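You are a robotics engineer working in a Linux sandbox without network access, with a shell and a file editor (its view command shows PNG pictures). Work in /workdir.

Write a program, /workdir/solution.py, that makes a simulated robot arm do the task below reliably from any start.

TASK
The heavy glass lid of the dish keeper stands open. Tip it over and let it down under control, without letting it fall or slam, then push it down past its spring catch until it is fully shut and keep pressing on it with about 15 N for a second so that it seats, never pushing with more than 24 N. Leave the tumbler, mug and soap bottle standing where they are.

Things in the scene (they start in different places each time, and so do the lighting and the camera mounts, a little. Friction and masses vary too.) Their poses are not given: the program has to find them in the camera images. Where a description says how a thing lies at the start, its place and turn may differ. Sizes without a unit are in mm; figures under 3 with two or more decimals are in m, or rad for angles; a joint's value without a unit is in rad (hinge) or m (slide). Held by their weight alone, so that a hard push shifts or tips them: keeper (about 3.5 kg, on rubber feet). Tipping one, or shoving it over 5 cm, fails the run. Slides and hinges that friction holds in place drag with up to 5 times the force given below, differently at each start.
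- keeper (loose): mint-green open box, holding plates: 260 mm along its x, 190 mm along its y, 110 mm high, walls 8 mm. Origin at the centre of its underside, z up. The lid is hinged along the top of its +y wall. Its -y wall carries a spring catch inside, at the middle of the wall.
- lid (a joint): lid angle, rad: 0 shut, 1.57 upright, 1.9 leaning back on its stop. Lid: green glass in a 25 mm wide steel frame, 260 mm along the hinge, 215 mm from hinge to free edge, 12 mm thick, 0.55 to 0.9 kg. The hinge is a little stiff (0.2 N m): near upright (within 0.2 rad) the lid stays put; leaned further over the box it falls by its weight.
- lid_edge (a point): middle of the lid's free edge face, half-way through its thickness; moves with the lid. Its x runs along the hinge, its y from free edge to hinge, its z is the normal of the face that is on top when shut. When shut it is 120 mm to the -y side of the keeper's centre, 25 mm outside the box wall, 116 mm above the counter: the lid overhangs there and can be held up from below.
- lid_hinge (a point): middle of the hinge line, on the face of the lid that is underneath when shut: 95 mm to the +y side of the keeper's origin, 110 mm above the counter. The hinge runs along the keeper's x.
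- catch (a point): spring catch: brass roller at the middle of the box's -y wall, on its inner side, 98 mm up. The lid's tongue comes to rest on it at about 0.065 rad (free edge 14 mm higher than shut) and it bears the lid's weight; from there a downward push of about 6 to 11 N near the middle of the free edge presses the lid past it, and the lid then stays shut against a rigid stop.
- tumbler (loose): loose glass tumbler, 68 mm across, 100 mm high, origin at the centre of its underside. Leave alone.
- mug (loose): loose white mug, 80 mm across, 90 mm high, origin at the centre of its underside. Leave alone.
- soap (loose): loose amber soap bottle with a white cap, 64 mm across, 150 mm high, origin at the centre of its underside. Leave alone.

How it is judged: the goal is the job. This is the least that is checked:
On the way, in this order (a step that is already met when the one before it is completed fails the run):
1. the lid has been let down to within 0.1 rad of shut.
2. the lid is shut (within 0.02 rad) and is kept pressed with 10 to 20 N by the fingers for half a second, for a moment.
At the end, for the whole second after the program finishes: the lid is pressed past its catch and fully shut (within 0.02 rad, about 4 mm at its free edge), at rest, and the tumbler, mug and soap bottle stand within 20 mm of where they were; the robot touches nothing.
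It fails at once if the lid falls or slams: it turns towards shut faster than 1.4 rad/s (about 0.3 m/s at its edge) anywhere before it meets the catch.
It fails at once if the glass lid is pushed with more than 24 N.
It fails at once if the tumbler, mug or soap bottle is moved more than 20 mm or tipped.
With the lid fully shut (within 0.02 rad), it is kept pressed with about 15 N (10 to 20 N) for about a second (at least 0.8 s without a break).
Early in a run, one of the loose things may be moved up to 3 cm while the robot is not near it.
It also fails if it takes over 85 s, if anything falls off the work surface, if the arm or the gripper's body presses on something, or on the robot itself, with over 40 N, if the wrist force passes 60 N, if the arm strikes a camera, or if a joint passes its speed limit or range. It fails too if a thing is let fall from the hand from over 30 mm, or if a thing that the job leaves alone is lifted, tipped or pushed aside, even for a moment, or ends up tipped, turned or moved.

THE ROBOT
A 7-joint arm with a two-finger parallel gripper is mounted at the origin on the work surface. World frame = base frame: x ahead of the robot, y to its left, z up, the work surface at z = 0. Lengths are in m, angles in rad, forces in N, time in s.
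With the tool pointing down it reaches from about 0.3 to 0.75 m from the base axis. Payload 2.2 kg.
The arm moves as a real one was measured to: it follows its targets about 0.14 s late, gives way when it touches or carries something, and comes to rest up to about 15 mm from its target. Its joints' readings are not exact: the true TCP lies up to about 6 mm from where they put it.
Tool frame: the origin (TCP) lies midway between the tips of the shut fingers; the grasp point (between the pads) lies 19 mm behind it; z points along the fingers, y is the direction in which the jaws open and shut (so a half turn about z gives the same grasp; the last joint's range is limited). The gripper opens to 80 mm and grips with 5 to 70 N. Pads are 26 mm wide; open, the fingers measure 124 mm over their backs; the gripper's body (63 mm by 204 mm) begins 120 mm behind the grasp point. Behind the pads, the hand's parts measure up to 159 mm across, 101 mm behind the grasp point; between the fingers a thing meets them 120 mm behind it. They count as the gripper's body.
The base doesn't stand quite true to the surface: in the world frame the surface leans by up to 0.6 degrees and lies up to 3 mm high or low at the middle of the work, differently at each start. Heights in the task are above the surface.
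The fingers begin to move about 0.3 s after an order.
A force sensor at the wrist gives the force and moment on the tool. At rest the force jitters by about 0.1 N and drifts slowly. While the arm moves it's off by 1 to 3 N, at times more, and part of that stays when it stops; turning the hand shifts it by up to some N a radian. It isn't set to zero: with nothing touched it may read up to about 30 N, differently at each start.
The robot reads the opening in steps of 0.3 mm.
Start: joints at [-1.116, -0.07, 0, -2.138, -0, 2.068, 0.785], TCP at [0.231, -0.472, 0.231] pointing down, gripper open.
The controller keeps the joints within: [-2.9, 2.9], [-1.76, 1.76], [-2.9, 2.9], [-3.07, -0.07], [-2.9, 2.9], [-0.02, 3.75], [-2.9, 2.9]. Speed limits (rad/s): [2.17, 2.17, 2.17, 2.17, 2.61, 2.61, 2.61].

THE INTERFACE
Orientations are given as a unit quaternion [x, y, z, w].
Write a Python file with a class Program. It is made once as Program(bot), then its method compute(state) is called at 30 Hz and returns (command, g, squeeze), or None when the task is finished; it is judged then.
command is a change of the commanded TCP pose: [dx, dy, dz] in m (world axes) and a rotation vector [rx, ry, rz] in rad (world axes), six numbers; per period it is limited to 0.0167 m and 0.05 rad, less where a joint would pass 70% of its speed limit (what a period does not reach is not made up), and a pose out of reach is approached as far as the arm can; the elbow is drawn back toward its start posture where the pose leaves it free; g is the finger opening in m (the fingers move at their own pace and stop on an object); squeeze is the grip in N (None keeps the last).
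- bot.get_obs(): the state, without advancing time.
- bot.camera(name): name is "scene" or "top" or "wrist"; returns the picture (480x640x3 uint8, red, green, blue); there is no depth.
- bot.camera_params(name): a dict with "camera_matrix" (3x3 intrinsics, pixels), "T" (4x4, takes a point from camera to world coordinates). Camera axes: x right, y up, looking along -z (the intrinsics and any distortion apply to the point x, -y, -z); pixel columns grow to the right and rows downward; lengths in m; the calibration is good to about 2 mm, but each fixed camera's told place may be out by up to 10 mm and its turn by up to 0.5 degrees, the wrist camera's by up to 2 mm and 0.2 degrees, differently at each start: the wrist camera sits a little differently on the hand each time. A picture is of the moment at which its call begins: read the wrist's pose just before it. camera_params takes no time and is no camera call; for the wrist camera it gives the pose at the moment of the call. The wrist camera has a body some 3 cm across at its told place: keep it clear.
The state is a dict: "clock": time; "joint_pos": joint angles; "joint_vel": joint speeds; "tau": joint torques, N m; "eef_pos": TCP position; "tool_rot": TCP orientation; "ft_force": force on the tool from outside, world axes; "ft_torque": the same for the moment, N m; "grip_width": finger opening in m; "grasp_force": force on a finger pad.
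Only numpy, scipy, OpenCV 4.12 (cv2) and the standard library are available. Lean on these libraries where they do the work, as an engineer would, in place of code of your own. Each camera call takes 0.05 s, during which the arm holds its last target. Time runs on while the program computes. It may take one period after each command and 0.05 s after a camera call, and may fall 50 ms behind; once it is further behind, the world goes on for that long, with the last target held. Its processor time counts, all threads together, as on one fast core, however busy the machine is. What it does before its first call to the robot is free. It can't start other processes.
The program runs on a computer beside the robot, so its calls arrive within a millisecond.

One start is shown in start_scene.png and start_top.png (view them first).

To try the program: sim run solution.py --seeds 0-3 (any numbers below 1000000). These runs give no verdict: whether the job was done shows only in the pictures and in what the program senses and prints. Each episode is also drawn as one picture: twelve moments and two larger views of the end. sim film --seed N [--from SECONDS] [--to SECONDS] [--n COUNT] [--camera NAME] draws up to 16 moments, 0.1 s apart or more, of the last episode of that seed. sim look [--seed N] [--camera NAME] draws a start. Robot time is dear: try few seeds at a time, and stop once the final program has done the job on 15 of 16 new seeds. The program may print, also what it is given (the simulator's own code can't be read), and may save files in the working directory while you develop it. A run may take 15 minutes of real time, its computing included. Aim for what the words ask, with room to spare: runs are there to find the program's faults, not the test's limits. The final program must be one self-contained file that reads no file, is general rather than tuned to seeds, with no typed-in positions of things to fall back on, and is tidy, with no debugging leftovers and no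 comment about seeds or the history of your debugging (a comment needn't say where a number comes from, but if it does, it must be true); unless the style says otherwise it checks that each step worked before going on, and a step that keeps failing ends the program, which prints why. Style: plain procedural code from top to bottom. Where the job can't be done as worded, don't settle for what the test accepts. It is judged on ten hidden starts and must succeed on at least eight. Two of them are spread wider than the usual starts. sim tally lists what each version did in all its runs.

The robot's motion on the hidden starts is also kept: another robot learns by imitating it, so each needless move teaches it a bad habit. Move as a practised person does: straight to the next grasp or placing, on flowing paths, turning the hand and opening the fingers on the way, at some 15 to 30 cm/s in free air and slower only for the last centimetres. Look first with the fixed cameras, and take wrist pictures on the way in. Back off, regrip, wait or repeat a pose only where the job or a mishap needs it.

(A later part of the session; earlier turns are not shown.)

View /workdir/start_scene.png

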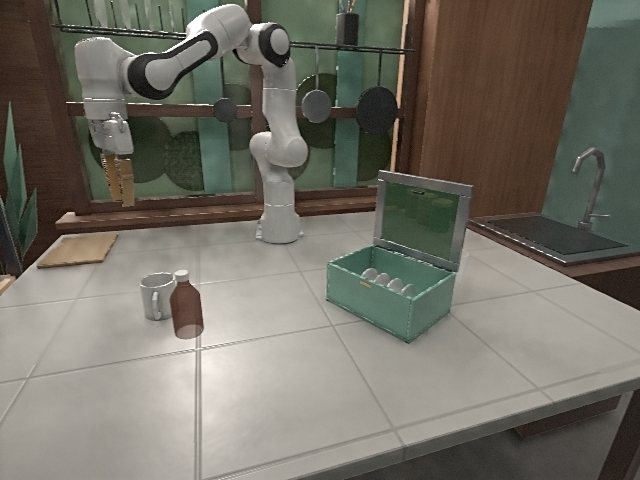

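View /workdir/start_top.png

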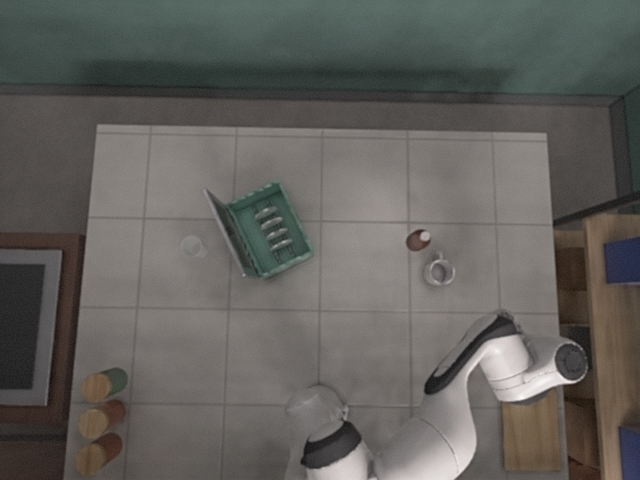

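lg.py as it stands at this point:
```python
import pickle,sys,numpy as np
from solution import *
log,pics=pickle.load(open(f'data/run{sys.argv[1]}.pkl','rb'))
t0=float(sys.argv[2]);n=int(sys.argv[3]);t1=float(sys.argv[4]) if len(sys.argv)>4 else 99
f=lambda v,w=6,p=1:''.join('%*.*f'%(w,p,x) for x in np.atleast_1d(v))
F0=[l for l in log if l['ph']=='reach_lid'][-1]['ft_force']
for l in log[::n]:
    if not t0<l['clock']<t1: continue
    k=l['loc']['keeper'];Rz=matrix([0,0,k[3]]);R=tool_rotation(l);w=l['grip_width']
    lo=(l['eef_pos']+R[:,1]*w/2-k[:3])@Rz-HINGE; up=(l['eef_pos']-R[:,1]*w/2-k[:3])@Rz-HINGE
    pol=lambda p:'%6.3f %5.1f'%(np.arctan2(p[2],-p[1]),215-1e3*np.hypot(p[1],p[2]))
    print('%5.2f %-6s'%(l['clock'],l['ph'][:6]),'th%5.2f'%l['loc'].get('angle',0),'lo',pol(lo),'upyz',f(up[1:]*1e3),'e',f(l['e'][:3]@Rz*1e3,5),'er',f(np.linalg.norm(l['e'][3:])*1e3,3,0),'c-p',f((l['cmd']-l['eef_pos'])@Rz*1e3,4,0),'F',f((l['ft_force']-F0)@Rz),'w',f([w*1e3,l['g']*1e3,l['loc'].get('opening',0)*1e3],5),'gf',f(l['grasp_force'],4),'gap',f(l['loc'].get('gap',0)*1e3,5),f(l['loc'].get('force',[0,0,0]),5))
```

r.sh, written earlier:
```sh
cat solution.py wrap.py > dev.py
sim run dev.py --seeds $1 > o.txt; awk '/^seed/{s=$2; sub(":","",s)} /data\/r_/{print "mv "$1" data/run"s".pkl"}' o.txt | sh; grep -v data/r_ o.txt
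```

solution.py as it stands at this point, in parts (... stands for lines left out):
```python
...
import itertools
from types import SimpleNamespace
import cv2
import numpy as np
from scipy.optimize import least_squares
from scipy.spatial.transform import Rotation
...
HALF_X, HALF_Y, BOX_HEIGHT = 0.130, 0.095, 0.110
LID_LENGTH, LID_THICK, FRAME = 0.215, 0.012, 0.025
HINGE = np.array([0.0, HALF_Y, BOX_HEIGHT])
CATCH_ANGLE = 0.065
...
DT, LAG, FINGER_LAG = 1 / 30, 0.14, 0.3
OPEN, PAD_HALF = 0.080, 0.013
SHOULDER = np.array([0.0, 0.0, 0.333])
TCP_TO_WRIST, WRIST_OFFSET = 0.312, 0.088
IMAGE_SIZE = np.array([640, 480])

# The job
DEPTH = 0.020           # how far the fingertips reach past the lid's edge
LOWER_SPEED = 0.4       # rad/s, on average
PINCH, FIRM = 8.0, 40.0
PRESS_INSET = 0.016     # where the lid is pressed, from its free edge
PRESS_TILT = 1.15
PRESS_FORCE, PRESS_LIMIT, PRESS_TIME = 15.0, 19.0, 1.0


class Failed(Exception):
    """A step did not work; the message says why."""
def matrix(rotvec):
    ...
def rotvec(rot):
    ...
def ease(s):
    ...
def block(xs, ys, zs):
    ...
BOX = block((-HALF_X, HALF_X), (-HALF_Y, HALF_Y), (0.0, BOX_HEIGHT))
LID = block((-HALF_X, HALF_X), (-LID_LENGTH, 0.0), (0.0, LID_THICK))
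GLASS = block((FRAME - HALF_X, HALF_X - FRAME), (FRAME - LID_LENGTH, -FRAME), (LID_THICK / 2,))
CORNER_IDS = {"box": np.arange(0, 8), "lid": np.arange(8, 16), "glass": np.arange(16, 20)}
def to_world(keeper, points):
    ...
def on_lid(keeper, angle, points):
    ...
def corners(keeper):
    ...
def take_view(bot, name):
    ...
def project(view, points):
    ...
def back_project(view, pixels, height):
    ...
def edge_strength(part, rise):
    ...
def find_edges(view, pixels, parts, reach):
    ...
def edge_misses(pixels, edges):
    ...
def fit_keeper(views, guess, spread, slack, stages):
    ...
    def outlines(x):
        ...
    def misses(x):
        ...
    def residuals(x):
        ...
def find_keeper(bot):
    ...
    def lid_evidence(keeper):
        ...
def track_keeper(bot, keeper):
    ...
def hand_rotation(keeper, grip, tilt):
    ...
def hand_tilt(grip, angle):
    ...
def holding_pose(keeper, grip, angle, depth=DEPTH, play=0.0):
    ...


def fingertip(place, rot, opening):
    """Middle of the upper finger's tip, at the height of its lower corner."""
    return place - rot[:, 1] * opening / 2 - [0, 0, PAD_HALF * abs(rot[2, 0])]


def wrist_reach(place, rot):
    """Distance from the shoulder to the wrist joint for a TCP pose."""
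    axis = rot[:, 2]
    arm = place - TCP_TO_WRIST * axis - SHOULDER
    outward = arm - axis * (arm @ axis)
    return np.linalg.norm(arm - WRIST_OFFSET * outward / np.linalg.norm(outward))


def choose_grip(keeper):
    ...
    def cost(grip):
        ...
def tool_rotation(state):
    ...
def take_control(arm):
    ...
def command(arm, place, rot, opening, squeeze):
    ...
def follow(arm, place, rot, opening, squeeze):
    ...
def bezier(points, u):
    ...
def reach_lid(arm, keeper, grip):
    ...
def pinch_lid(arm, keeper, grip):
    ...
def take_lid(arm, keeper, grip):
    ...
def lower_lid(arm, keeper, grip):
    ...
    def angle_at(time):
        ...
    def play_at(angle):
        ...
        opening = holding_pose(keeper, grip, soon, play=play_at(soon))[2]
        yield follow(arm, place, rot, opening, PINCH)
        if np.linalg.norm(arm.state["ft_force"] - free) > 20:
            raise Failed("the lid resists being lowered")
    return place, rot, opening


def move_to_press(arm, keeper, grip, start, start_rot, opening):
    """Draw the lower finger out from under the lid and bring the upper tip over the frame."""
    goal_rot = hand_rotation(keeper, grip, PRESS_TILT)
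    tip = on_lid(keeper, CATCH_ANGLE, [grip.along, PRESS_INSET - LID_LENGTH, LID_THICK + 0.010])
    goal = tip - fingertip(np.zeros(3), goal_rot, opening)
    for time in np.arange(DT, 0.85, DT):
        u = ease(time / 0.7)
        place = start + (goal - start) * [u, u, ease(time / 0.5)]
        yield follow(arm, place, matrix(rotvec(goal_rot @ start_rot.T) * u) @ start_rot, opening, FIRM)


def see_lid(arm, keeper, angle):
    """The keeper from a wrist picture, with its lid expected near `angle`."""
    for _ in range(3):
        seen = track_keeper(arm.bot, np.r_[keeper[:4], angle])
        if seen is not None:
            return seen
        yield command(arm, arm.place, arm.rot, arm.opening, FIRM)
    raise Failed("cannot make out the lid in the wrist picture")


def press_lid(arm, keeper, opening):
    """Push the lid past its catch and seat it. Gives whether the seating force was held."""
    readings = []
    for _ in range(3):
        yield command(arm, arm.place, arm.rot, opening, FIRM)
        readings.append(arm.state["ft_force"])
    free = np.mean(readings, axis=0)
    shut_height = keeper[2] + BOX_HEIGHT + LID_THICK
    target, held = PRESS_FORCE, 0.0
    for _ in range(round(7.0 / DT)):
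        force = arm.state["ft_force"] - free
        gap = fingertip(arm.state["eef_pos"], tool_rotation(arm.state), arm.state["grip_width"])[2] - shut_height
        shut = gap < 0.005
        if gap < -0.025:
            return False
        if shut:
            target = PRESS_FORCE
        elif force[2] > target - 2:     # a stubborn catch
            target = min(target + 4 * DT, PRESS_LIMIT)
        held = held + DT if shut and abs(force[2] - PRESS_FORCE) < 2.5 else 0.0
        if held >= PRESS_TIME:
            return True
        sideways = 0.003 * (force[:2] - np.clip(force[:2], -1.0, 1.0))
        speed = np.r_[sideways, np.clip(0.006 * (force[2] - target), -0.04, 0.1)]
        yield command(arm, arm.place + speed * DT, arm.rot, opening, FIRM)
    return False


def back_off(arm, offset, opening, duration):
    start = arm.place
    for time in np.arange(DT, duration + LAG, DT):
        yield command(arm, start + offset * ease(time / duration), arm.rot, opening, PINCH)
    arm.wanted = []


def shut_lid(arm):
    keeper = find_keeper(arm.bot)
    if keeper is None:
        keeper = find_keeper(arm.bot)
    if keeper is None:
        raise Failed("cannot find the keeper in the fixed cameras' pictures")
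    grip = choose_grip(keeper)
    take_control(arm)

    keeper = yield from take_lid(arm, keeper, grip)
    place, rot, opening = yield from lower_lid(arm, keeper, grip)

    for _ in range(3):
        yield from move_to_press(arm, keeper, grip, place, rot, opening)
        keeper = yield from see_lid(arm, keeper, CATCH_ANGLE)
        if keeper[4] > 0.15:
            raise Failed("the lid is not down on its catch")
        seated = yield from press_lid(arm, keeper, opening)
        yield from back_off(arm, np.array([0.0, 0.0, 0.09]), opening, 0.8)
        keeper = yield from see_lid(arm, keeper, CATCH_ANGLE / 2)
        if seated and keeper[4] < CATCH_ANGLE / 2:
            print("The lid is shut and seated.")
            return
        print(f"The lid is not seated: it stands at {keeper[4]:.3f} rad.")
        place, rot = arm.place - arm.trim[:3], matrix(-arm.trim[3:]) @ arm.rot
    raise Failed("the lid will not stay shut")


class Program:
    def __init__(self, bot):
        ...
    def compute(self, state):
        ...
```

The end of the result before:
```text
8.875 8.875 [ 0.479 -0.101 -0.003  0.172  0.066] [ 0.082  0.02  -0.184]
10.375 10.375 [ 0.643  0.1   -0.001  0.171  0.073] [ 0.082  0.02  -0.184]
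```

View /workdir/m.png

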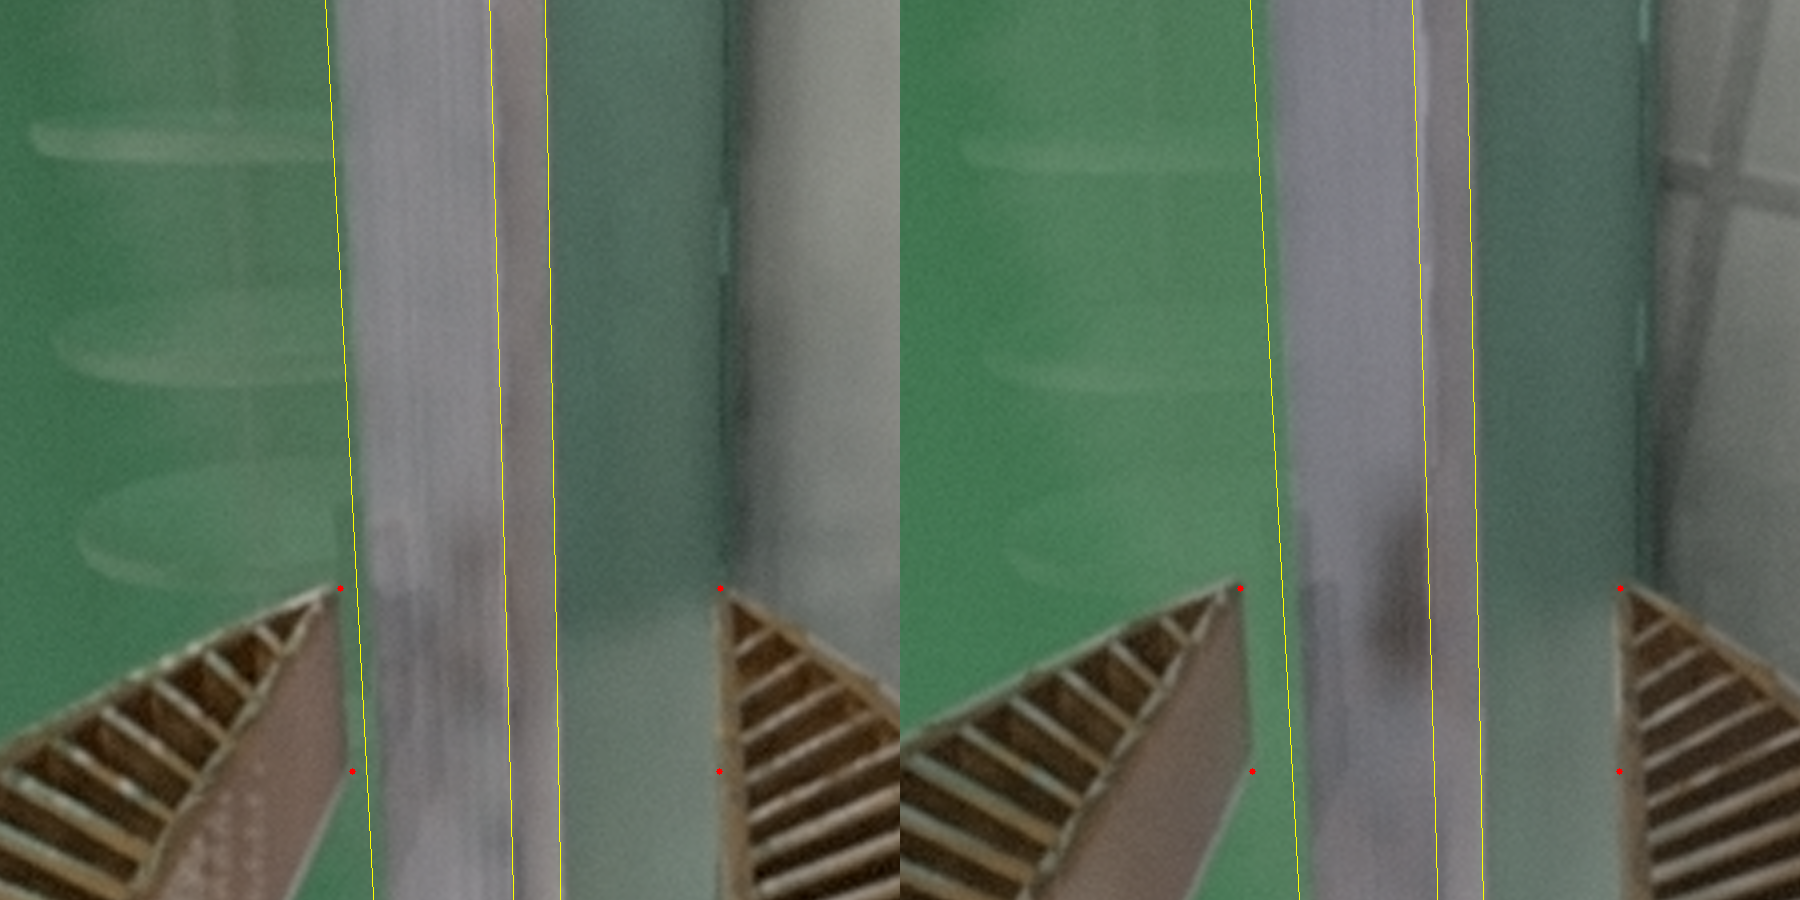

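```bash
cd /workdir; python3 - <<'E'
s=open('solution.py').read()
a=s.index('def move_to_press');b=s.index('def see_lid');c=s.index('def press_lid');d=s.index('def back_off')
s=s[:a]+'''def move_to_press(arm, keeper, grip, start, start_rot, opening):
    """Draw the lower finger out from under the lid and bring the upper tip over the frame."""
    goal, goal_rot = pressing_pose(keeper, grip, CATCH_ANGLE, HOVER, opening)
    for time in np.arange(DT, 0.8, DT):
        u = ease(time / 0.75)
        place = start + (goal - start) * [u, u, ease(time / 0.5)]
        yield follow(arm, place, matrix(rotvec(goal_rot @ start_rot.T) * u) @ start_rot, opening, FIRM)
    return goal


'''+s[b:c]+'''def touch_lid(arm, keeper, grip, start, opening):
    """Come down on the middle of the frame. Gives what the force sensor read before the touch."""
    goal, rot = pressing_pose(keeper, grip, keeper[4], 0.0, opening)
    readings = []
    for time in np.arange(DT, 1.5, DT):
        place = np.r_[start[:2] + (goal - start)[:2] * ease(time / 0.2), start[2] - 0.025 * time]
        yield follow(arm, place, rot, opening, FIRM)
        if arm.state["grasp_force"] < 0.3:
            readings.append(arm.state["ft_force"])
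        if arm.state["grasp_force"] > 1.5 and readings:
            return np.median(readings[-8:], axis=0)
    raise Failed("the finger does not meet the lid where it was seen")


def press_lid(arm, keeper, free, opening):
    """Push the lid past its catch and seat it. Gives whether the seating force was held.

    When the catch gives, the loaded arm would spring onto the stop, so most of
    the load is taken off it at the first sign of that.
    """
    shut_height = keeper[2] + BOX_HEIGHT + LID_THICK
    target, peak, relief, held, gap = PRESS_FORCE, 0.0, 0.0, 0.0, -np.inf
    for _ in range(round(8.0 / DT)):
        force = arm.state["ft_force"] - free
        tip = fingertip(arm.state["eef_pos"], tool_rotation(arm.state), arm.state["grip_width"])
        last_gap, gap = gap, tip[2] - shut_height
        if gap < -0.015:
            return False
        shut = gap < 0.006
        held = held + DT if shut and abs(force[2] - PRESS_FORCE) < 2.5 else 0.0
        if held >= PRESS_TIME:
            return True
        if shut:
            target = PRESS_FORCE
        elif force[2] > target - 2:     # a stubborn catch
            target = min(target + 4 * DT, PRESS_LIMIT)
        if not shut and peak > 6.5 and force[2] < peak and last_gap - gap > 0.0002:
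            relief, peak = 0.0016 * (peak - 2), -np.inf
        peak = max(peak, force[2]) if relief == 0 and np.isfinite(peak) else peak
        if not np.isfinite(peak) and relief == 0 and last_gap - gap < 0.0002:
            peak = 0.0
        rise = min(relief, 0.015)
        relief -= rise
        down = np.clip(0.008 * (target - force[2]), -0.1, 0.06 if shut else 0.035) if np.isfinite(peak) else 0.0
        sideways = 0.003 * (force[:2] - np.clip(force[:2], -1.0, 1.0))
        yield command(arm, arm.place + np.r_[sideways * DT, rise - down * DT], arm.rot, opening, FIRM)
    return False


'''+s[d:]
s=s.replace('''def wrist_reach(''','''def pressing_pose(keeper, grip, angle, height, opening):
    """TCP place and rotation with the upper fingertip `height` above the frame at the free edge."""
    rot = hand_rotation(keeper, grip, PRESS_TILT)
    tip = on_lid(keeper, angle, [grip.along, PRESS_INSET - LID_LENGTH, LID_THICK + height])
    return tip - fingertip(np.zeros(3), rot, opening), rot


def wrist_reach(''')
s=s.replace("PRESS_INSET = 0.016 ","HOVER = 0.008\nPRESS_INSET = 0.011 ")
s=s.replace("        yield from move_to_press(","        place = yield from move_to_press(").replace("        seated = yield from press_lid(arm, keeper, opening)","        free = yield from touch_lid(arm, keeper, grip, place, opening)\n        seated = yield from press_lid(arm, keeper, free, opening)")
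open('solution.py','w').write(s)
E
sh r.sh 3-4; python3 lg.py 3 8.7 1 11.3 | cut -c1-13,39-;python3 lg.py 4 10.2 1 12.5| cut -c1-13,39-
```

```text
seed 3: ran (14.74 s, 0.12 s of it while the program computed)
  peaks (forces smoothed over 0.04 s; joint_speed as a share of its limit): {'wrist_N': 15.66, 'joint_speed': 0.19}
  printed:
    trk 2.51 (array([ 0.478, -0.101, -0.003,  0.171,  1.446]), 68, 75) 
    trk 2.86 (array([ 0.478, -0.1  , -0.003,  0.173,  1.444]), 69, 81) 
    trk 3.17 (array([ 0.477, -0.101, -0.002,  0.173,  1.443]), 67, 79) 
    trk 3.46 (array([ 0.478, -0.101, -0.002,  0.17 ,  1.441]), 51, 77) 
    trk 3.98 (array([ 0.478, -0.101, -0.004,  0.174,  1.446]), 55, 76) 
    trk 8.89 (array([ 0.479, -0.101, -0.003,  0.173,  0.066]), 63, 66) 
    trk 13.44 (array([ 0.479, -0.101, -0.003,  0.174, -0.002]), 52, 59) 
    The lid is shut and seated.
seed 4: ran (15.61 s, 0.12 s of it while the program computed)
  peaks (forces smoothed over 0.04 s; joint_speed as a share of its limit): {'wrist_N': 15.5, 'joint_speed': 0.3}
  printed:
    trk 3.27 (array([0.644, 0.099, 0.003, 0.163, 1.599]), 45, 45) 
    trk 3.69 (array([ 0.643,  0.098, -0.002,  0.164,  1.613]), 77, 80) 
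    trk 4.11 (array([ 0.643,  0.097, -0.002,  0.165,  1.614]), 75, 83) 
    trk 4.49 (array([ 0.643,  0.097, -0.001,  0.166,  1.615]), 71, 81) 
    trk 5.14 (array([0.644, 0.099, 0.002, 0.164, 1.607]), 64, 76) 
    trk 10.39 (array([ 0.643,  0.1  , -0.001,  0.171,  0.072]), 63, 66) 
    trk 14.31 (array([ 0.643,  0.1  , -0.001,  0.17 ,  0.01 ]), 55, 60) 
    The lid is shut and seated.
seed 3 drawn, picture: /workdir/pics/film_33_3.png
seed 4 drawn, picture: /workdir/pics/film_33_4.png
2 run
 8.71 move_t pyz -198.9  37.1 e  -3.2  3.1 -1.3 er  16 c-p   -9  -0   1 F   -0.0  -0.3   0.5 w  48.8 48.9 48.9 gf  0.0 gap   0.0   0.0  0.0  0.0
 8.74 move_t pyz -200.2  38.1 e  -2.8  2.7 -2.7 er  15 c-p   -8   1  -2 F   -0.3   0.1   0.5 w  48.8 48.9 48.9 gf  0.0 gap   0.0   0.0  0.0  0.0
 8.78 move_t pyz -201.1  38.5 e  -2.3  2.1 -3.8 er  14 c-p   -8   1  -4 F   -0.2  -0.0   0.6 w  48.8 48.9 48.9 gf  0.0 gap   0.0   0.0  0.0  0.0
 8.81 move_t pyz -201.6  38.4 e  -1.8  1.5 -4.3 er  14 c-p   -7   2  -5 F   -0.2  -0.5   0.7 w  48.8 48.9 48.9 gf  0.0 gap   0.0   0.0  0.0  0.0
 8.84 touch_ pyz -202.4  36.6 e  -1.4  0.8 -4.4 er  13 c-p   -7   1  -6 F   -0.4   0.1   0.5 w  48.8 48.9 48.9 gf  0.0 gap   0.0   0.0  0.0  0.0
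 8.93 touch_ pyz -202.1  34.0 e  -0.8  0.0 -3.2 er  10 c-p   -5   0  -3 F    0.4  -0.6  -0.4 w  48.8 48.9 48.9 gf  0.0 gap   0.0   0.0  0.0  0.0
 8.96 touch_ pyz -201.7  32.8 e  -0.3 -0.5 -2.1 er   9 c-p   -5  -0  -2 F    0.3  -0.1  -0.2 w  48.8 48.9 48.9 gf  0.0 gap   0.0   0.0  0.0  0.0
 8.99 touch_ pyz -201.4  31.7 e   0.1 -1.0 -1.4 er   8 c-p   -4  -1  -2 F    0.3  -0.2  -0.4 w  48.8 48.9 48.9 gf  0.0 gap   0.0   0.0  0.0  0.0
 9.03 touch_ pyz -201.2  31.0 e   0.5 -1.3 -0.8 er   7 c-p   -3  -2  -1 F    0.3  -0.0  -0.6 w  48.8 48.9 48.9 gf  0.0 gap   0.0   0.0  0.0  0.0
 9.06 touch_ pyz -201.0  30.4 e   0.9 -1.6 -0.4 er   6 c-p   -2  -2  -1 F   -0.2   0.2  -0.6 w  48.8 48.9 48.9 gf  0.0 gap   0.0   0.0  0.0  0.0
 9.09 touch_ pyz -200.9  30.1 e   1.2 -1.8 -0.5 er   6 c-p   -2  -3  -2 F   -0.4  -0.0  -0.4 w  48.8 48.9 48.9 gf  0.0 gap   0.0   0.0  0.0  0.0
 9.12 touch_ pyz -200.9  30.0 e   1.4 -1.9 -0.8 er   5 c-p   -1  -3  -3 F   -0.1  -0.1  -0.4 w  48.8 48.9 48.9 gf  0.0 gap   0.0   0.0  0.0  0.0
 9.16 touch_ pyz -200.9  29.9 e   1.5 -1.9 -1.4 er   5 c-p   -1  -3  -4 F   -0.2  -0.2  -0.2 w  48.8 48.9 48.9 gf  0.0 gap   0.0   0.0  0.0  0.0
 9.19 touch_ pyz -201.1  29.9 e   1.6 -1.8 -2.1 er   5 c-p   -1  -3  -6 F   -0.2  -0.2   0.0 w  48.8 48.9 48.9 gf  0.0 gap   0.0   0.0  0.0  0.0
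 9.22 touch_ pyz -201.3  29.7 e   1.5 -1.6 -2.8 er   5 c-p   -1  -3  -7 F   -0.2  -0.1   0.1 w  48.8 48.9 48.9 gf  0.0 gap   0.0   0.0  0.0  0.0
 9.26 touch_ pyz -201.5  29.4 e   1.5 -1.5 -3.4 er   6 c-p   -1  -3  -9 F   -0.4  -0.1   0.4 w  48.8 48.9 48.9 gf  0.0 gap   0.0   0.0  0.0  0.0
 9.29 touch_ pyz -201.7  28.9 e   1.4 -1.3 -3.8 er   6 c-p   -1  -2 -10 F   -0.4  -0.2   0.4 w  48.8 48.9 48.9 gf  0.0 gap   0.0   0.0  0.0  0.0
 9.32 touch_ pyz -201.8  28.1 e   1.2 -1.1 -4.1 er   6 c-p   -1  -2 -11 F   -0.5  -0.3   0.3 w  48.8 48.9 48.9 gf  0.0 gap   0.0   0.0  0.0  0.0
 9.36 touch_ pyz -201.9  27.1 e   1.1 -1.0 -4.1 er   6 c-p   -1  -2 -11 F   -0.5  -0.2   0.3 w  48.8 48.9 48.9 gf  0.0 gap   0.0   0.0  0.0  0.0
 9.39 touch_ pyz -201.9  25.9 e   1.0 -0.9 -4.0 er   6 c-p   -1  -2 -11 F   -0.7  -0.7   1.7 w  48.8 48.9 48.9 gf  1.0 gap   0.0   0.0  0.0  0.0
 9.43 press_ pyz -201.9  24.7 e   1.0 -0.9 -4.0 er   6 c-p   -1  -2 -11 F   -0.6  -1.3   5.3 w  48.8 48.9 48.9 gf  2.9 gap  12.6  -0.1 -1.1  5.1
 9.46 press_ pyz -201.9  24.0 e   1.0 -0.9 -4.0 er   6 c-p   -1  -2 -11 F   -0.8  -2.1   8.8 w  48.8 48.9 48.9 gf  5.0 gap  11.9  -0.1 -2.0  8.6
 9.49 press_ pyz -201.9  24.0 e   1.0 -0.9 -4.0 er   6 c-p   -1  -2 -12 F   -1.2  -1.4   9.1 w  48.8 48.9 48.9 gf  4.4 gap  11.9  -0.7 -1.4  8.9
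 9.53 press_ pyz -202.0  24.1 e   1.0 -0.9 -4.0 er   6 c-p   -1  -2 -14 F   -1.1  -1.4   8.4 w  48.8 48.9 48.9 gf  4.1 gap  12.0  -0.6 -1.3  8.2
 9.56 press_ pyz -202.0  24.1 e   1.0 -0.9 -4.0 er   6 c-p   -2  -2 -15 F   -1.3  -1.4   8.4 w  48.8 48.9 48.9 gf  4.2 gap  12.0  -0.8 -1.4  8.2
 9.59 press_ pyz -202.0  24.1 e   1.0 -0.9 -4.0 er   6 c-p   -2  -2 -16 F   -1.4  -1.2   8.5 w  48.8 48.9 48.9 gf  4.1 gap  12.0  -0.9 -1.1  8.3
 9.62 press_ pyz -202.0  24.1 e   1.0 -0.9 -4.0 er   6 c-p   -2  -2 -17 F   -1.2  -1.0   8.2 w  48.8 48.9 48.9 gf  4.1 gap  12.0  -0.7 -1.0  8.1
 9.66 press_ pyz -202.0  24.1 e   1.0 -0.9 -4.0 er   6 c-p   -2  -2 -18 F   -1.2  -1.1   8.4 w  48.8 48.9 48.9 gf  4.1 gap  12.0  -0.8 -1.0  8.2
 9.69 press_ pyz -202.0  24.0 e   1.0 -0.9 -4.0 er   6 c-p   -2  -2 -19 F   -1.4  -1.1   8.6 w  48.8 48.9 48.9 gf  4.2 gap  12.0  -0.9 -1.1  8.4
 9.72 press_ pyz -202.0  24.0 e   1.0 -0.9 -4.0 er   6 c-p   -2  -2 -21 F   -1.5  -1.1   9.2 w  48.8 48.9 48.9 gf  4.5 gap  11.9  -1.0 -1.1  9.1
 9.76 press_ pyz -202.0  23.9 e   1.0 -0.9 -4.0 er   6 c-p   -2  -2 -22 F   -1.5  -1.2  10.1 w  48.8 48.9 48.9 gf  4.9 gap  11.8  -1.0 -1.2  9.9
 9.79 press_ pyz -202.0  23.8 e   1.0 -0.9 -4.0 er   6 c-p   -2  -2 -23 F   -1.6  -1.1  10.5 w  48.8 48.9 48.9 gf  5.2 gap  11.8  -1.1 -1.1 10.4
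 9.82 press_ pyz -202.0  23.7 e   1.0 -0.9 -4.0 er   6 c-p   -2  -2 -24 F   -1.7  -1.2  11.0 w  48.8 48.9 48.9 gf  5.5 gap  11.7  -1.2 -1.2 10.8
 9.86 press_ pyz -202.0  23.6 e   1.0 -0.9 -4.0 er   6 c-p   -2  -2 -25 F   -2.1  -1.2  11.6 w  48.8 48.9 48.9 gf  5.8 gap  11.6  -1.6 -1.3 11.5
 9.89 press_ pyz -202.0  23.5 e   1.0 -0.9 -4.0 er   6 c-p   -2  -2 -25 F   -2.0  -1.3  12.3 w  48.8 48.9 48.9 gf  6.1 gap  11.5  -1.4 -1.4 12.2
 9.93 press_ pyz -202.0  23.4 e   1.0 -0.9 -4.0 er   6 c-p   -2  -2 -26 F   -1.9  -1.3  12.8 w  48.8 48.9 48.9 gf  6.3 gap  11.4  -1.4 -1.3 12.6
 9.96 press_ pyz -202.0  23.4 e   1.0 -0.9 -4.0 er   6 c-p   -2  -2 -26 F   -2.1  -1.2  13.2 w  48.8 48.9 48.9 gf  6.5 gap  11.3  -1.6 -1.3 13.0
 9.99 press_ pyz -202.1  23.3 e   1.0 -0.9 -4.0 er   6 c-p   -2  -2 -27 F   -2.1  -1.1  13.3 w  48.8 48.9 48.9 gf  6.7 gap  11.3  -1.6 -1.2 13.1
10.03 press_ pyz -202.1  23.3 e   1.0 -0.9 -4.0 er   6 c-p   -2  -2 -27 F   -2.1  -1.1  13.7 w  48.8 48.9 48.9 gf  6.8 gap  11.2  -1.6 -1.2 13.6
10.06 press_ pyz -202.1  23.2 e   1.0 -0.9 -4.0 er   6 c-p   -2  -2 -28 F   -2.2  -0.9  13.6 w  48.8 48.9 48.9 gf  6.7 gap  11.2  -1.7 -1.0 13.4
10.09 press_ pyz -202.1  23.1 e   1.0 -0.9 -4.0 er   6 c-p   -2  -2 -28 F   -2.1  -0.9  13.4 w  48.8 48.9 48.9 gf  6.5 gap  11.1  -1.7 -1.0 13.2
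10.12 press_ pyz -202.1  22.9 e   1.0 -0.9 -4.0 er   6 c-p   -2  -2 -13 F   -2.2  -0.7  12.7 w  48.8 48.9 48.9 gf  6.1 gap  10.8  -1.7 -0.9 12.5
10.16 press_ pyz -202.2  22.5 e   1.0 -0.9 -4.0 er   6 c-p   -2  -2  -9 F   -1.8  -1.2  10.8 w  48.8 48.9 48.9 gf  5.4 gap  10.4  -1.3 -1.2 10.6
10.19 press_ pyz -202.2  22.2 e   1.0 -0.9 -4.0 er   6 c-p   -2  -2  -9 F   -1.2  -1.4   8.0 w  48.8 48.9 48.9 gf  4.4 gap  10.1  -0.6 -1.3  7.8
10.22 press_ pyz -202.2  22.1 e   1.0 -0.9 -4.0 er   6 c-p   -2  -2 -10 F   -1.2  -1.2   8.3 w  48.8 48.9 48.9 gf  3.9 gap  10.1  -0.7 -1.1  8.2
10.26 press_ pyz -202.2  22.2 e   1.0 -0.9 -4.0 er   6 c-p   -2  -2 -11 F   -1.2  -1.7   7.9 w  48.8 48.9 48.9 gf  3.9 gap  10.2  -0.6 -1.6  7.7
10.29 press_ pyz -202.2  22.2 e   1.0 -0.9 -4.0 er   6 c-p   -2  -3 -12 F   -1.1  -1.7   7.8 w  48.8 48.9 48.9 gf  3.9 gap  10.1  -0.5 -1.6  7.6
10.32 press_ pyz -202.1  22.2 e   1.0 -0.9 -4.0 er   6 c-p   -2  -3 -13 F   -1.3  -1.5   7.8 w  48.8 48.9 48.9 gf  3.9 gap  10.1  -0.7 -1.5  7.6
10.36 press_ pyz -202.1  22.2 e   1.0 -0.9 -4.0 er   6 c-p   -2  -3 -15 F   -1.2  -1.7   7.8 w  48.8 48.9 48.9 gf  3.9 gap  10.1  -0.6 -1.6  7.6
10.39 press_ pyz -202.2  22.2 e   1.0 -0.9 -4.0 er   6 c-p   -2  -3 -16 F   -1.3  -1.3   7.9 w  48.8 48.9 48.9 gf  4.0 gap  10.1  -0.8 -1.3  7.7
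10.43 press_ pyz -202.2  22.2 e   1.0 -0.9 -4.0 er   6 c-p   -2  -3 -17 F   -1.5  -1.3   7.8 w  48.8 48.9 48.9 gf  4.0 gap  10.1  -0.9 -1.3  7.6
10.46 press_ pyz -202.2  22.2 e   1.0 -0.9 -4.0 er   6 c-p   -2  -3 -18 F   -1.6  -1.2   8.0 w  48.8 48.9 48.9 gf  4.0 gap  10.1  -1.1 -1.2  7.8
10.49 press_ pyz -202.2  22.1 e   1.0 -0.9 -4.0 er   6 c-p   -2  -3 -19 F   -1.8  -1.1   8.4 w  48.8 48.9 48.9 gf  4.1 gap  10.1  -1.3 -1.2  8.2
10.53 press_ pyz -202.2  22.1 e   1.0 -0.9 -4.0 er   6 c-p   -2  -3 -20 F   -1.7  -1.0   8.8 w  48.8 48.9 48.9 gf  4.4 gap  10.0  -1.3 -1.0  8.6
10.56 press_ pyz -202.2  22.0 e   1.0 -0.9 -4.0 er   6 c-p   -2  -3 -21 F   -1.7  -0.8   8.9 w  48.8 48.9 48.9 gf  4.4 gap   9.9  -1.3 -0.9  8.7
10.59 press_ pyz -202.3  21.8 e   1.0 -0.9 -4.0 er   6 c-p   -2  -3 -10 F   -1.8  -0.7   8.6 w  48.8 48.9 48.9 gf  4.2 gap   9.7  -1.4 -0.8  8.4
10.62 press_ pyz -202.3  21.4 e   1.0 -0.9 -4.0 er   6 c-p   -2  -3 -10 F   -1.4  -1.0   6.9 w  48.8 48.9 48.9 gf  3.7 gap   9.3  -1.0 -1.0  6.7
10.66 press_ pyz -202.3  21.0 e   1.0 -0.9 -4.0 er   6 c-p   -2  -3 -10 F   -0.8  -1.1   5.1 w  48.8 48.9 48.9 gf  2.9 gap   8.9  -0.3 -1.0  4.9
10.69 press_ pyz -202.4  20.7 e   1.0 -0.9 -4.0 er   6 c-p   -2  -3  -9 F   -0.6  -1.3   4.8 w  48.8 48.9 48.9 gf  2.6 gap   8.7  -0.1 -1.1  4.6
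10.72 press_ pyz -202.4  20.7 e   1.0 -0.9 -4.0 er   6 c-p   -2  -2 -11 F   -0.5  -1.2   4.4 w  48.8 48.9 48.9 gf  2.5 gap   8.6  -0.1 -1.0  4.2
10.76 press_ pyz -202.4  20.6 e   1.0 -0.9 -4.0 er   6 c-p   -2  -3 -12 F   -0.8  -1.1   4.8 w  48.8 48.9 48.9 gf  2.5 gap   8.6  -0.3 -1.0  4.6
10.79 press_ pyz -202.4  20.6 e   1.0 -0.9 -4.0 er   6 c-p   -2  -2 -13 F   -0.9  -0.9   4.6 w  48.8 48.9 48.9 gf  2.5 gap   8.6  -0.5 -0.8  4.4
10.82 press_ pyz -202.4  20.5 e   1.0 -0.9 -4.0 er   6 c-p   -2  -2 -14 F   -1.0  -0.9   4.9 w  48.8 48.9 48.9 gf  2.4 gap   8.5  -0.6 -0.8  4.7
10.86 press_ pyz -202.4  20.4 e   1.0 -0.9 -4.0 er   6 c-p   -2  -2 -15 F   -0.8  -0.7   4.6 w  48.8 48.9 48.9 gf  2.3 gap   8.3  -0.4 -0.6  4.5
10.89 press_ pyz -202.5  20.0 e   1.0 -0.9 -4.0 er   6 c-p   -2  -2 -16 F   -0.9  -0.7   3.9 w  48.8 48.9 48.9 gf  1.9 gap   8.0  -0.5 -0.6  3.7
10.93 press_ pyz -202.6  19.3 e   1.0 -0.9 -4.0 er   6 c-p   -2  -2 -16 F   -1.0  -0.4   3.0 w  48.8 48.9 48.9 gf  1.1 gap   7.2  -0.6 -0.3  2.8
10.96 press_ pyz -202.8  18.0 e   1.0 -0.9 -4.0 er   6 c-p   -2  -2 -17 F   -0.5  -0.2   0.8 w  48.8 48.9 48.9 gf  0.0 gap   6.0  -0.2 -0.1  0.6
10.99 press_ pyz -202.9  16.1 e   1.0 -0.9 -4.0 er   6 c-p   -3  -2 -17 F    0.1  -0.6   0.7 w  48.8 48.9 48.9 gf  0.0 gap   4.1   0.4 -0.3  0.5
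11.03 press_ pyz -202.8  13.7 e   1.0 -0.9 -4.0 er   6 c-p   -3  -2 -17 F   -0.2  -0.4   0.5 w  48.8 48.9 48.9 gf  0.0 gap   1.7   0.1 -0.2  0.3
11.06 press_ pyz -202.7  11.3 e   1.0 -0.9 -4.0 er   6 c-p   -3  -2 -15 F   -1.3  -1.7  11.6 w  48.8 48.9 48.9 gf  7.0 gap  -0.7  -0.7 -1.6 11.4
11.09 press_ pyz -202.7  10.5 e   1.0 -0.9 -4.0 er   6 c-p   -3  -2 -14 F   -2.0  -2.4  18.2 w  48.8 48.9 48.9 gf 10.6 gap  -1.5  -1.3 -2.5 18.0
11.12 press_ pyz -203.0  11.1 e   1.0 -0.9 -4.0 er   6 c-p   -3  -2 -15 F   -1.9   0.7  12.5 w  48.8 48.9 48.9 gf  6.0 gap  -0.9  -1.7  0.6 12.3
11.16 press_ pyz -203.1  11.4 e   1.0 -0.9 -4.0 er   6 c-p   -3  -2 -17 F   -1.8   0.7   9.7 w  48.8 48.9 48.9 gf  4.6 gap  -0.6  -1.7  0.6  9.6
11.19 press_ pyz -202.9  11.4 e   1.0 -0.9 -4.0 er   6 c-p   -3  -2 -18 F   -1.6   0.1   9.6 w  48.8 48.9 48.9 gf  5.0 gap  -0.6  -1.4  0.1  9.5
11.22 press_ pyz -202.9  11.4 e   1.0 -0.9 -4.0 er   6 c-p   -3  -2 -20 F   -1.9  -0.4   9.6 w  48.8 48.9 48.9 gf  4.8 gap  -0.6  -1.6 -0.4  9.4
11.26 press_ pyz -202.9  11.4 e   1.0 -0.9 -4.0 er   6 c-p   -3  -2 -21 F   -1.7  -0.4   9.5 w  48.8 48.9 48.9 gf  4.8 gap  -0.6  -1.3 -0.5  9.3
11.29 press_ pyz -202.9  11.4 e   1.0 -0.9 -4.0 er   6 c-p   -3  -2 -22 F   -1.5  -0.4   9.9 w  48.8 48.9 48.9 gf  5.1 gap  -0.7  -1.1 -0.4  9.8
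10.21 move_t pyz -194.2  41.1 e  -5.5 -2.1 -5.2 er  25 c-p  -11  -8  -3 F    0.5  -0.0   1.6 w  48.8 48.9 48.9 gf  0.0 gap   0.0   0.0  0.0  0.0
10.24 move_t pyz -195.8  41.5 e  -5.2 -2.1 -6.3 er  23 c-p  -11  -7  -5 F    0.1  -0.0   1.1 w  48.8 48.9 48.9 gf  0.0 gap   0.0   0.0  0.0  0.0
10.28 move_t pyz -197.0  41.4 e  -4.9 -2.3 -6.9 er  21 c-p  -11  -6  -6 F   -0.4  -0.2   1.4 w  48.8 48.9 48.9 gf  0.0 gap   0.0   0.0  0.0  0.0
10.31 move_t pyz -197.9  40.7 e  -4.5 -2.6 -7.0 er  19 c-p  -10  -5  -7 F    0.0  -0.4   1.3 w  48.8 48.9 48.9 gf  0.0 gap   0.0   0.0  0.0  0.0
10.34 touch_ pyz -200.2  42.3 e  -4.0 -2.9 -6.6 er  17 c-p  -10  -5  -7 F   -0.2  -0.4   1.0 w  48.8 48.9 48.9 gf  0.0 gap   0.0   0.0  0.0  0.0
10.43 touch_ pyz -200.8  38.5 e  -3.0 -3.1 -4.5 er  13 c-p   -8  -5  -3 F   -0.1   0.0   0.2 w  48.8 48.9 48.9 gf  0.0 gap   0.0   0.0  0.0  0.0
10.46 touch_ pyz -201.0  37.0 e  -2.0 -3.1 -2.9 er  10 c-p   -6  -5  -1 F   -0.0  -0.2   0.3 w  48.8 48.9 48.9 gf  0.0 gap   0.0   0.0  0.0  0.0
10.49 touch_ pyz -201.2  35.8 e  -1.1 -3.0 -1.8 er   7 c-p   -5  -4  -0 F   -0.4  -0.3   0.2 w  48.8 48.9 48.9 gf  0.0 gap   0.0   0.0  0.0  0.0
10.53 touch_ pyz -201.3  34.9 e  -0.3 -2.7 -1.0 er   5 c-p   -3  -4   0 F   -0.5  -0.0  -0.2 w  48.8 48.9 48.9 gf  0.0 gap   0.0   0.0  0.0  0.0
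10.56 touch_ pyz -201.5  34.4 e   0.4 -2.5 -0.5 er   5 c-p   -2  -4   0 F    0.0  -0.4  -0.3 w  48.8 48.9 48.9 gf  0.0 gap   0.0   0.0  0.0  0.0
10.59 touch_ pyz -201.7  34.2 e   0.9 -2.1 -0.5 er   4 c-p   -1  -3  -0 F   -0.4  -0.3   0.1 w  48.8 48.9 48.9 gf  0.0 gap   0.0   0.0  0.0  0.0
10.62 touch_ pyz -201.9  34.1 e   1.2 -1.6 -0.9 er   4 c-p   -1  -3  -1 F   -0.1  -0.4   0.5 w  48.8 48.9 48.9 gf  0.0 gap   0.0   0.0  0.0  0.0
10.66 touch_ pyz -202.0  34.1 e   1.3 -1.2 -1.5 er   4 c-p   -1  -3  -3 F    0.0  -0.2   0.5 w  48.8 48.9 48.9 gf  0.0 gap   0.0   0.0  0.0  0.0
10.69 touch_ pyz -202.1  34.1 e   1.3 -0.9 -2.3 er   5 c-p   -1  -2  -4 F   -0.1  -0.2   0.4 w  48.8 48.9 48.9 gf  0.0 gap   0.0   0.0  0.0  0.0
10.72 touch_ pyz -202.2  34.1 e   1.3 -0.7 -3.0 er   5 c-p   -1  -2  -6 F   -0.3  -0.3   0.4 w  48.8 48.9 48.9 gf  0.0 gap   0.0   0.0  0.0  0.0
10.76 touch_ pyz -202.3  33.9 e   1.2 -0.5 -3.7 er   5 c-p   -1  -2  -8 F   -0.2  -0.2   0.6 w  48.8 48.9 48.9 gf  0.0 gap   0.0   0.0  0.0  0.0
10.79 touch_ pyz -202.4  33.5 e   1.1 -0.3 -4.3 er   5 c-p   -1  -2  -9 F   -0.2  -0.4   0.6 w  48.8 48.9 48.9 gf  0.0 gap   0.0   0.0  0.0  0.0
10.82 touch_ pyz -202.5  32.9 e   1.1 -0.2 -4.7 er   5 c-p   -1  -1 -10 F   -0.1  -0.4   0.7 w  48.8 48.9 48.9 gf  0.0 gap   0.0   0.0  0.0  0.0
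10.86 touch_ pyz -202.6  32.0 e   1.1 -0.1 -4.9 er   5 c-p   -1  -1 -11 F   -0.1  -0.2   1.0 w  48.8 48.9 48.9 gf  0.0 gap   0.0   0.0  0.0  0.0
10.89 touch_ pyz -202.7  30.9 e   1.1 -0.0 -4.9 er   6 c-p   -1  -1 -11 F   -0.3   0.1   1.2 w  48.8 48.9 48.9 gf  0.0 gap   0.0   0.0  0.0  0.0
10.93 touch_ pyz -202.7  29.6 e   1.1  0.0 -4.6 er   6 c-p   -0  -1 -11 F   -0.1  -0.1   0.5 w  48.8 48.9 48.9 gf  0.0 gap   0.0   0.0  0.0  0.0
10.96 press_ pyz -202.6  28.1 e   1.1  0.0 -4.6 er   6 c-p   -0  -1 -10 F    0.0  -0.8   3.4 w  48.8 48.9 48.9 gf  1.7 gap  16.1   0.2 -0.6  2.8
10.99 press_ pyz -202.7  27.0 e   1.1  0.0 -4.6 er   6 c-p   -0  -1 -11 F   -0.7  -1.3   8.6 w  48.8 48.9 48.9 gf  4.7 gap  15.0  -0.3 -1.2  8.0
11.03 press_ pyz -202.7  26.9 e   1.1  0.0 -4.6 er   6 c-p   -0  -1 -12 F   -1.7  -1.6   9.3 w  48.8 48.9 48.9 gf  4.4 gap  14.9  -1.3 -1.6  8.7
11.06 press_ pyz -202.7  27.0 e   1.1  0.0 -4.6 er   6 c-p   -0  -1 -13 F   -1.5  -1.2   8.4 w  48.8 48.9 48.9 gf  3.6 gap  15.0  -1.2 -1.2  7.8
11.09 press_ pyz -202.6  27.0 e   1.1  0.0 -4.6 er   6 c-p   -0  -1 -14 F   -1.4  -1.6   8.2 w  48.8 48.9 48.9 gf  3.9 gap  15.0  -1.0 -1.7  7.6
11.12 press_ pyz -202.6  27.0 e   1.1  0.0 -4.6 er   6 c-p   -0  -1 -15 F   -1.6  -1.5   8.4 w  48.8 48.9 48.9 gf  3.7 gap  15.0  -1.2 -1.5  7.8
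11.16 press_ pyz -202.6  27.0 e   1.1  0.0 -4.6 er   6 c-p   -1  -1 -16 F   -1.6  -1.5   8.4 w  48.8 48.9 48.9 gf  3.9 gap  15.0  -1.2 -1.5  7.8
11.19 press_ pyz -202.7  27.0 e   1.1  0.0 -4.6 er   6 c-p   -1  -1 -18 F   -1.6  -1.5   8.3 w  48.8 48.9 48.9 gf  3.7 gap  15.0  -1.2 -1.6  7.8
11.22 press_ pyz -202.7  27.0 e   1.1  0.0 -4.6 er   6 c-p   -1  -2 -19 F   -1.7  -1.3   8.5 w  48.8 48.9 48.9 gf  3.8 gap  15.0  -1.4 -1.4  7.9
11.26 press_ pyz -202.7  27.0 e   1.1  0.0 -4.6 er   6 c-p   -1  -2 -20 F   -1.9  -1.4   8.9 w  48.8 48.9 48.9 gf  4.0 gap  15.0  -1.5 -1.5  8.3
11.29 press_ pyz -202.7  26.9 e   1.1  0.0 -4.6 er   6 c-p   -1  -2 -21 F   -1.9  -1.2   9.3 w  48.8 48.9 48.9 gf  4.3 gap  14.9  -1.6 -1.3  8.7
11.32 press_ pyz -202.7  26.8 e   1.1  0.0 -4.6 er   6 c-p   -1  -2 -22 F   -2.1  -1.5   9.9 w  48.8 48.9 48.9 gf  4.6 gap  14.8  -1.8 -1.6  9.3
11.36 press_ pyz -202.7  26.8 e   1.1  0.0 -4.6 er   6 c-p   -1  -2 -23 F   -2.2  -1.5  10.6 w  48.8 48.9 48.9 gf  4.9 gap  14.7  -1.9 -1.6 10.0
11.39 press_ pyz -202.7  26.7 e   1.1  0.0 -4.6 er   6 c-p   -1  -2 -24 F   -2.4  -1.3  11.1 w  48.8 48.9 48.9 gf  5.1 gap  14.7  -2.1 -1.5 10.5
11.43 press_ pyz -202.7  26.6 e   1.1  0.0 -4.6 er   6 c-p   -1  -2 -25 F   -2.3  -1.4  11.3 w  48.8 48.9 48.9 gf  5.1 gap  14.6  -1.9 -1.5 10.7
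11.46 press_ pyz -202.7  26.3 e   1.1  0.0 -4.6 er   6 c-p   -1  -2 -11 F   -2.2  -1.3  10.8 w  48.8 48.9 48.9 gf  4.8 gap  14.3  -1.8 -1.5 10.2
11.49 press_ pyz -202.8  25.9 e   1.1  0.0 -4.6 er   6 c-p   -1  -2 -11 F   -1.6  -1.3   8.8 w  48.8 48.9 48.9 gf  4.0 gap  13.9  -1.2 -1.4  8.2
11.53 press_ pyz -202.8  25.5 e   1.1  0.0 -4.6 er   6 c-p   -1  -2 -10 F   -1.2  -1.5   5.1 w  48.8 48.9 48.9 gf  2.7 gap  13.5  -0.9 -1.5  4.5
11.56 press_ pyz -202.8  25.2 e   1.1  0.0 -4.6 er   6 c-p   -1  -2 -10 F   -1.1  -1.5   5.4 w  48.8 48.9 48.9 gf  2.5 gap  13.2  -0.8 -1.4  4.8
11.59 press_ pyz -202.9  25.2 e   1.1  0.0 -4.6 er   6 c-p   -1  -2 -11 F   -1.1  -1.2   5.3 w  48.8 48.9 48.9 gf  2.4 gap  13.2  -0.8 -1.2  4.7
11.62 press_ pyz -202.9  25.2 e   1.1  0.0 -4.6 er   6 c-p   -1  -2 -12 F   -0.9  -1.2   5.3 w  48.8 48.9 48.9 gf  2.3 gap  13.2  -0.6 -1.1  4.7
11.66 press_ pyz -202.9  25.2 e   1.1  0.0 -4.6 er   6 c-p   -1  -2 -13 F   -0.9  -1.0   5.3 w  48.8 48.9 48.9 gf  2.4 gap  13.2  -0.6 -0.9  4.8
11.69 press_ pyz -202.9  25.1 e   1.1  0.0 -4.6 er   6 c-p   -1  -2 -14 F   -1.1  -1.1   5.5 w  48.8 48.9 48.9 gf  2.4 gap  13.1  -0.8 -1.1  4.9
11.72 press_ pyz -202.9  25.0 e   1.1  0.0 -4.6 er   6 c-p   -1  -2 -15 F   -0.8  -1.0   5.3 w  48.8 48.9 48.9 gf  2.3 gap  13.0  -0.5 -0.9  4.7
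11.76 press_ pyz -203.0  24.6 e   1.1  0.0 -4.6 er   6 c-p   -1  -2 -16 F   -0.8  -0.7   4.7 w  48.8 48.9 48.9 gf  1.9 gap  12.6  -0.6 -0.6  4.1
11.79 press_ pyz -203.1  23.9 e   1.1  0.0 -4.6 er   6 c-p   -1  -1 -17 F   -0.4  -0.6   3.5 w  48.8 48.9 48.9 gf  1.0 gap  11.9  -0.2 -0.4  2.9
11.82 press_ pyz -203.3  22.6 e   1.1  0.0 -4.6 er   6 c-p   -1  -1 -17 F   -0.2  -0.3   1.7 w  48.8 48.9 48.9 gf  0.0 gap  10.6  -0.0 -0.1  1.1
11.86 press_ pyz -203.6  20.6 e   1.1  0.0 -4.6 er   6 c-p   -1  -1 -16 F   -0.2  -0.6   1.3 w  48.8 48.9 48.9 gf  0.0 gap   8.5  -0.0 -0.5  0.7
11.89 press_ pyz -203.7  18.1 e   1.1  0.0 -4.6 er   6 c-p   -1  -1 -15 F   -0.6  -0.5   1.5 w  48.8 48.9 48.9 gf  0.0 gap   6.1  -0.5 -0.4  0.9
11.93 press_ pyz -203.6  15.5 e   1.1  0.0 -4.6 er   6 c-p   -1  -1 -14 F   -0.8  -1.0   2.9 w  48.8 48.9 48.9 gf  1.1 gap   3.5  -0.5 -0.9  2.3
11.96 press_ pyz -203.5  13.7 e   1.1  0.0 -4.6 er   6 c-p   -1  -1 -11 F   -1.6  -3.3  17.8 w  48.8 48.9 48.9 gf 10.4 gap   1.6  -0.9 -3.4 17.2
11.99 press_ pyz -203.7  14.0 e   1.1  0.0 -4.6 er   6 c-p   -1  -1 -12 F   -3.3  -1.7  14.3 w  48.8 48.9 48.9 gf  6.9 gap   1.9  -2.9 -2.0 13.7
12.03 press_ pyz -203.7  14.7 e   1.1  0.0 -4.6 er   6 c-p   -2  -1 -15 F   -3.3  -0.8   8.6 w  48.8 48.9 48.9 gf  3.6 gap   2.6  -3.1 -1.1  8.0
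12.06 press_ pyz -203.6  14.8 e   1.1  0.0 -4.6 er   6 c-p   -2  -1 -17 F   -2.6  -1.1   7.7 w  48.8 48.9 48.9 gf  3.5 gap   2.8  -2.3 -1.3  7.1
12.09 press_ pyz -203.5  14.6 e   1.1  0.0 -4.6 er   6 c-p   -2  -1 -19 F   -1.9  -1.6   8.7 w  48.8 48.9 48.9 gf  4.2 gap   2.6  -1.6 -1.7  8.1
12.12 press_ pyz -203.5  14.6 e   1.1  0.0 -4.6 er   6 c-p   -2  -1 -20 F   -1.8  -1.6   8.8 w  48.8 48.9 48.9 gf  4.2 gap   2.6  -1.4 -1.6  8.2
12.16 press_ pyz -203.5  14.6 e   1.1  0.0 -4.6 er   6 c-p   -2  -2 -22 F   -1.7  -1.6   9.2 w  48.8 48.9 48.9 gf  4.3 gap   2.6  -1.3 -1.7  8.7
12.19 press_ pyz -203.5  14.5 e   1.1  0.0 -4.6 er   6 c-p   -2  -2 -23 F   -1.8  -1.6  10.0 w  48.8 48.9 48.9 gf  4.8 gap   2.4  -1.4 -1.7  9.4
12.22 press_ pyz -203.5  14.3 e   1.1  0.0 -4.6 er   6 c-p   -2  -2 -24 F   -1.9  -1.7  11.0 w  48.8 48.9 48.9 gf  5.4 gap   2.3  -1.5 -1.8 10.4
12.26 press_ pyz -203.6  14.2 e   1.1  0.0 -4.6 er   6 c-p   -2  -2 -25 F   -1.9  -1.4  12.1 w  48.8 48.9 48.9 gf  5.8 gap   2.2  -1.5 -1.5 11.5
12.29 press_ pyz -203.6  14.2 e   1.1  0.0 -4.6 er   6 c-p   -2  -2 -26 F   -2.0  -1.6  12.4 w  48.8 48.9 48.9 gf  6.1 gap   2.1  -1.6 -1.7 11.8
12.32 press_ pyz -203.6  14.1 e   1.1  0.0 -4.6 er   6 c-p   -2  -2 -27 F   -2.1  -1.6  13.2 w  48.8 48.9 48.9 gf  6.3 gap   2.1  -1.7 -1.7 12.6
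12.36 press_ pyz -203.6  14.1 e   1.1  0.0 -4.6 er   6 c-p   -2  -2 -27 F   -2.1  -1.6  13.6 w  48.8 48.9 48.9 gf  6.5 gap   2.0  -1.7 -1.7 13.0
12.39 press_ pyz -203.6  14.0 e   1.1  0.0 -4.6 er   6 c-p   -2  -2 -27 F   -2.2  -1.5  14.0 w  48.8 48.9 48.9 gf  6.7 gap   2.0  -1.9 -1.6 13.4
12.43 press_ pyz -203.6  14.0 e   1.1  0.0 -4.6 er   6 c-p   -3  -2 -28 F   -2.3  -1.3  14.1 w  48.8 48.9 48.9 gf  6.9 gap   2.0  -1.9 -1.4 13.5
12.46 press_ pyz -203.6  14.0 e   1.1  0.0 -4.6 er   6 c-p   -3  -2 -28 F   -2.1  -1.5  14.5 w  48.8 48.9 48.9 gf  7.0 gap   1.9  -1.8 -1.6 13.9
12.49 press_ pyz -203.6  13.9 e   1.1  0.0 -4.6 er   6 c-p   -3  -2 -28 F   -2.3  -1.4  14.6 w  48.8 48.9 48.9 gf  7.1 gap   1.9  -2.0 -1.6 14.0
```

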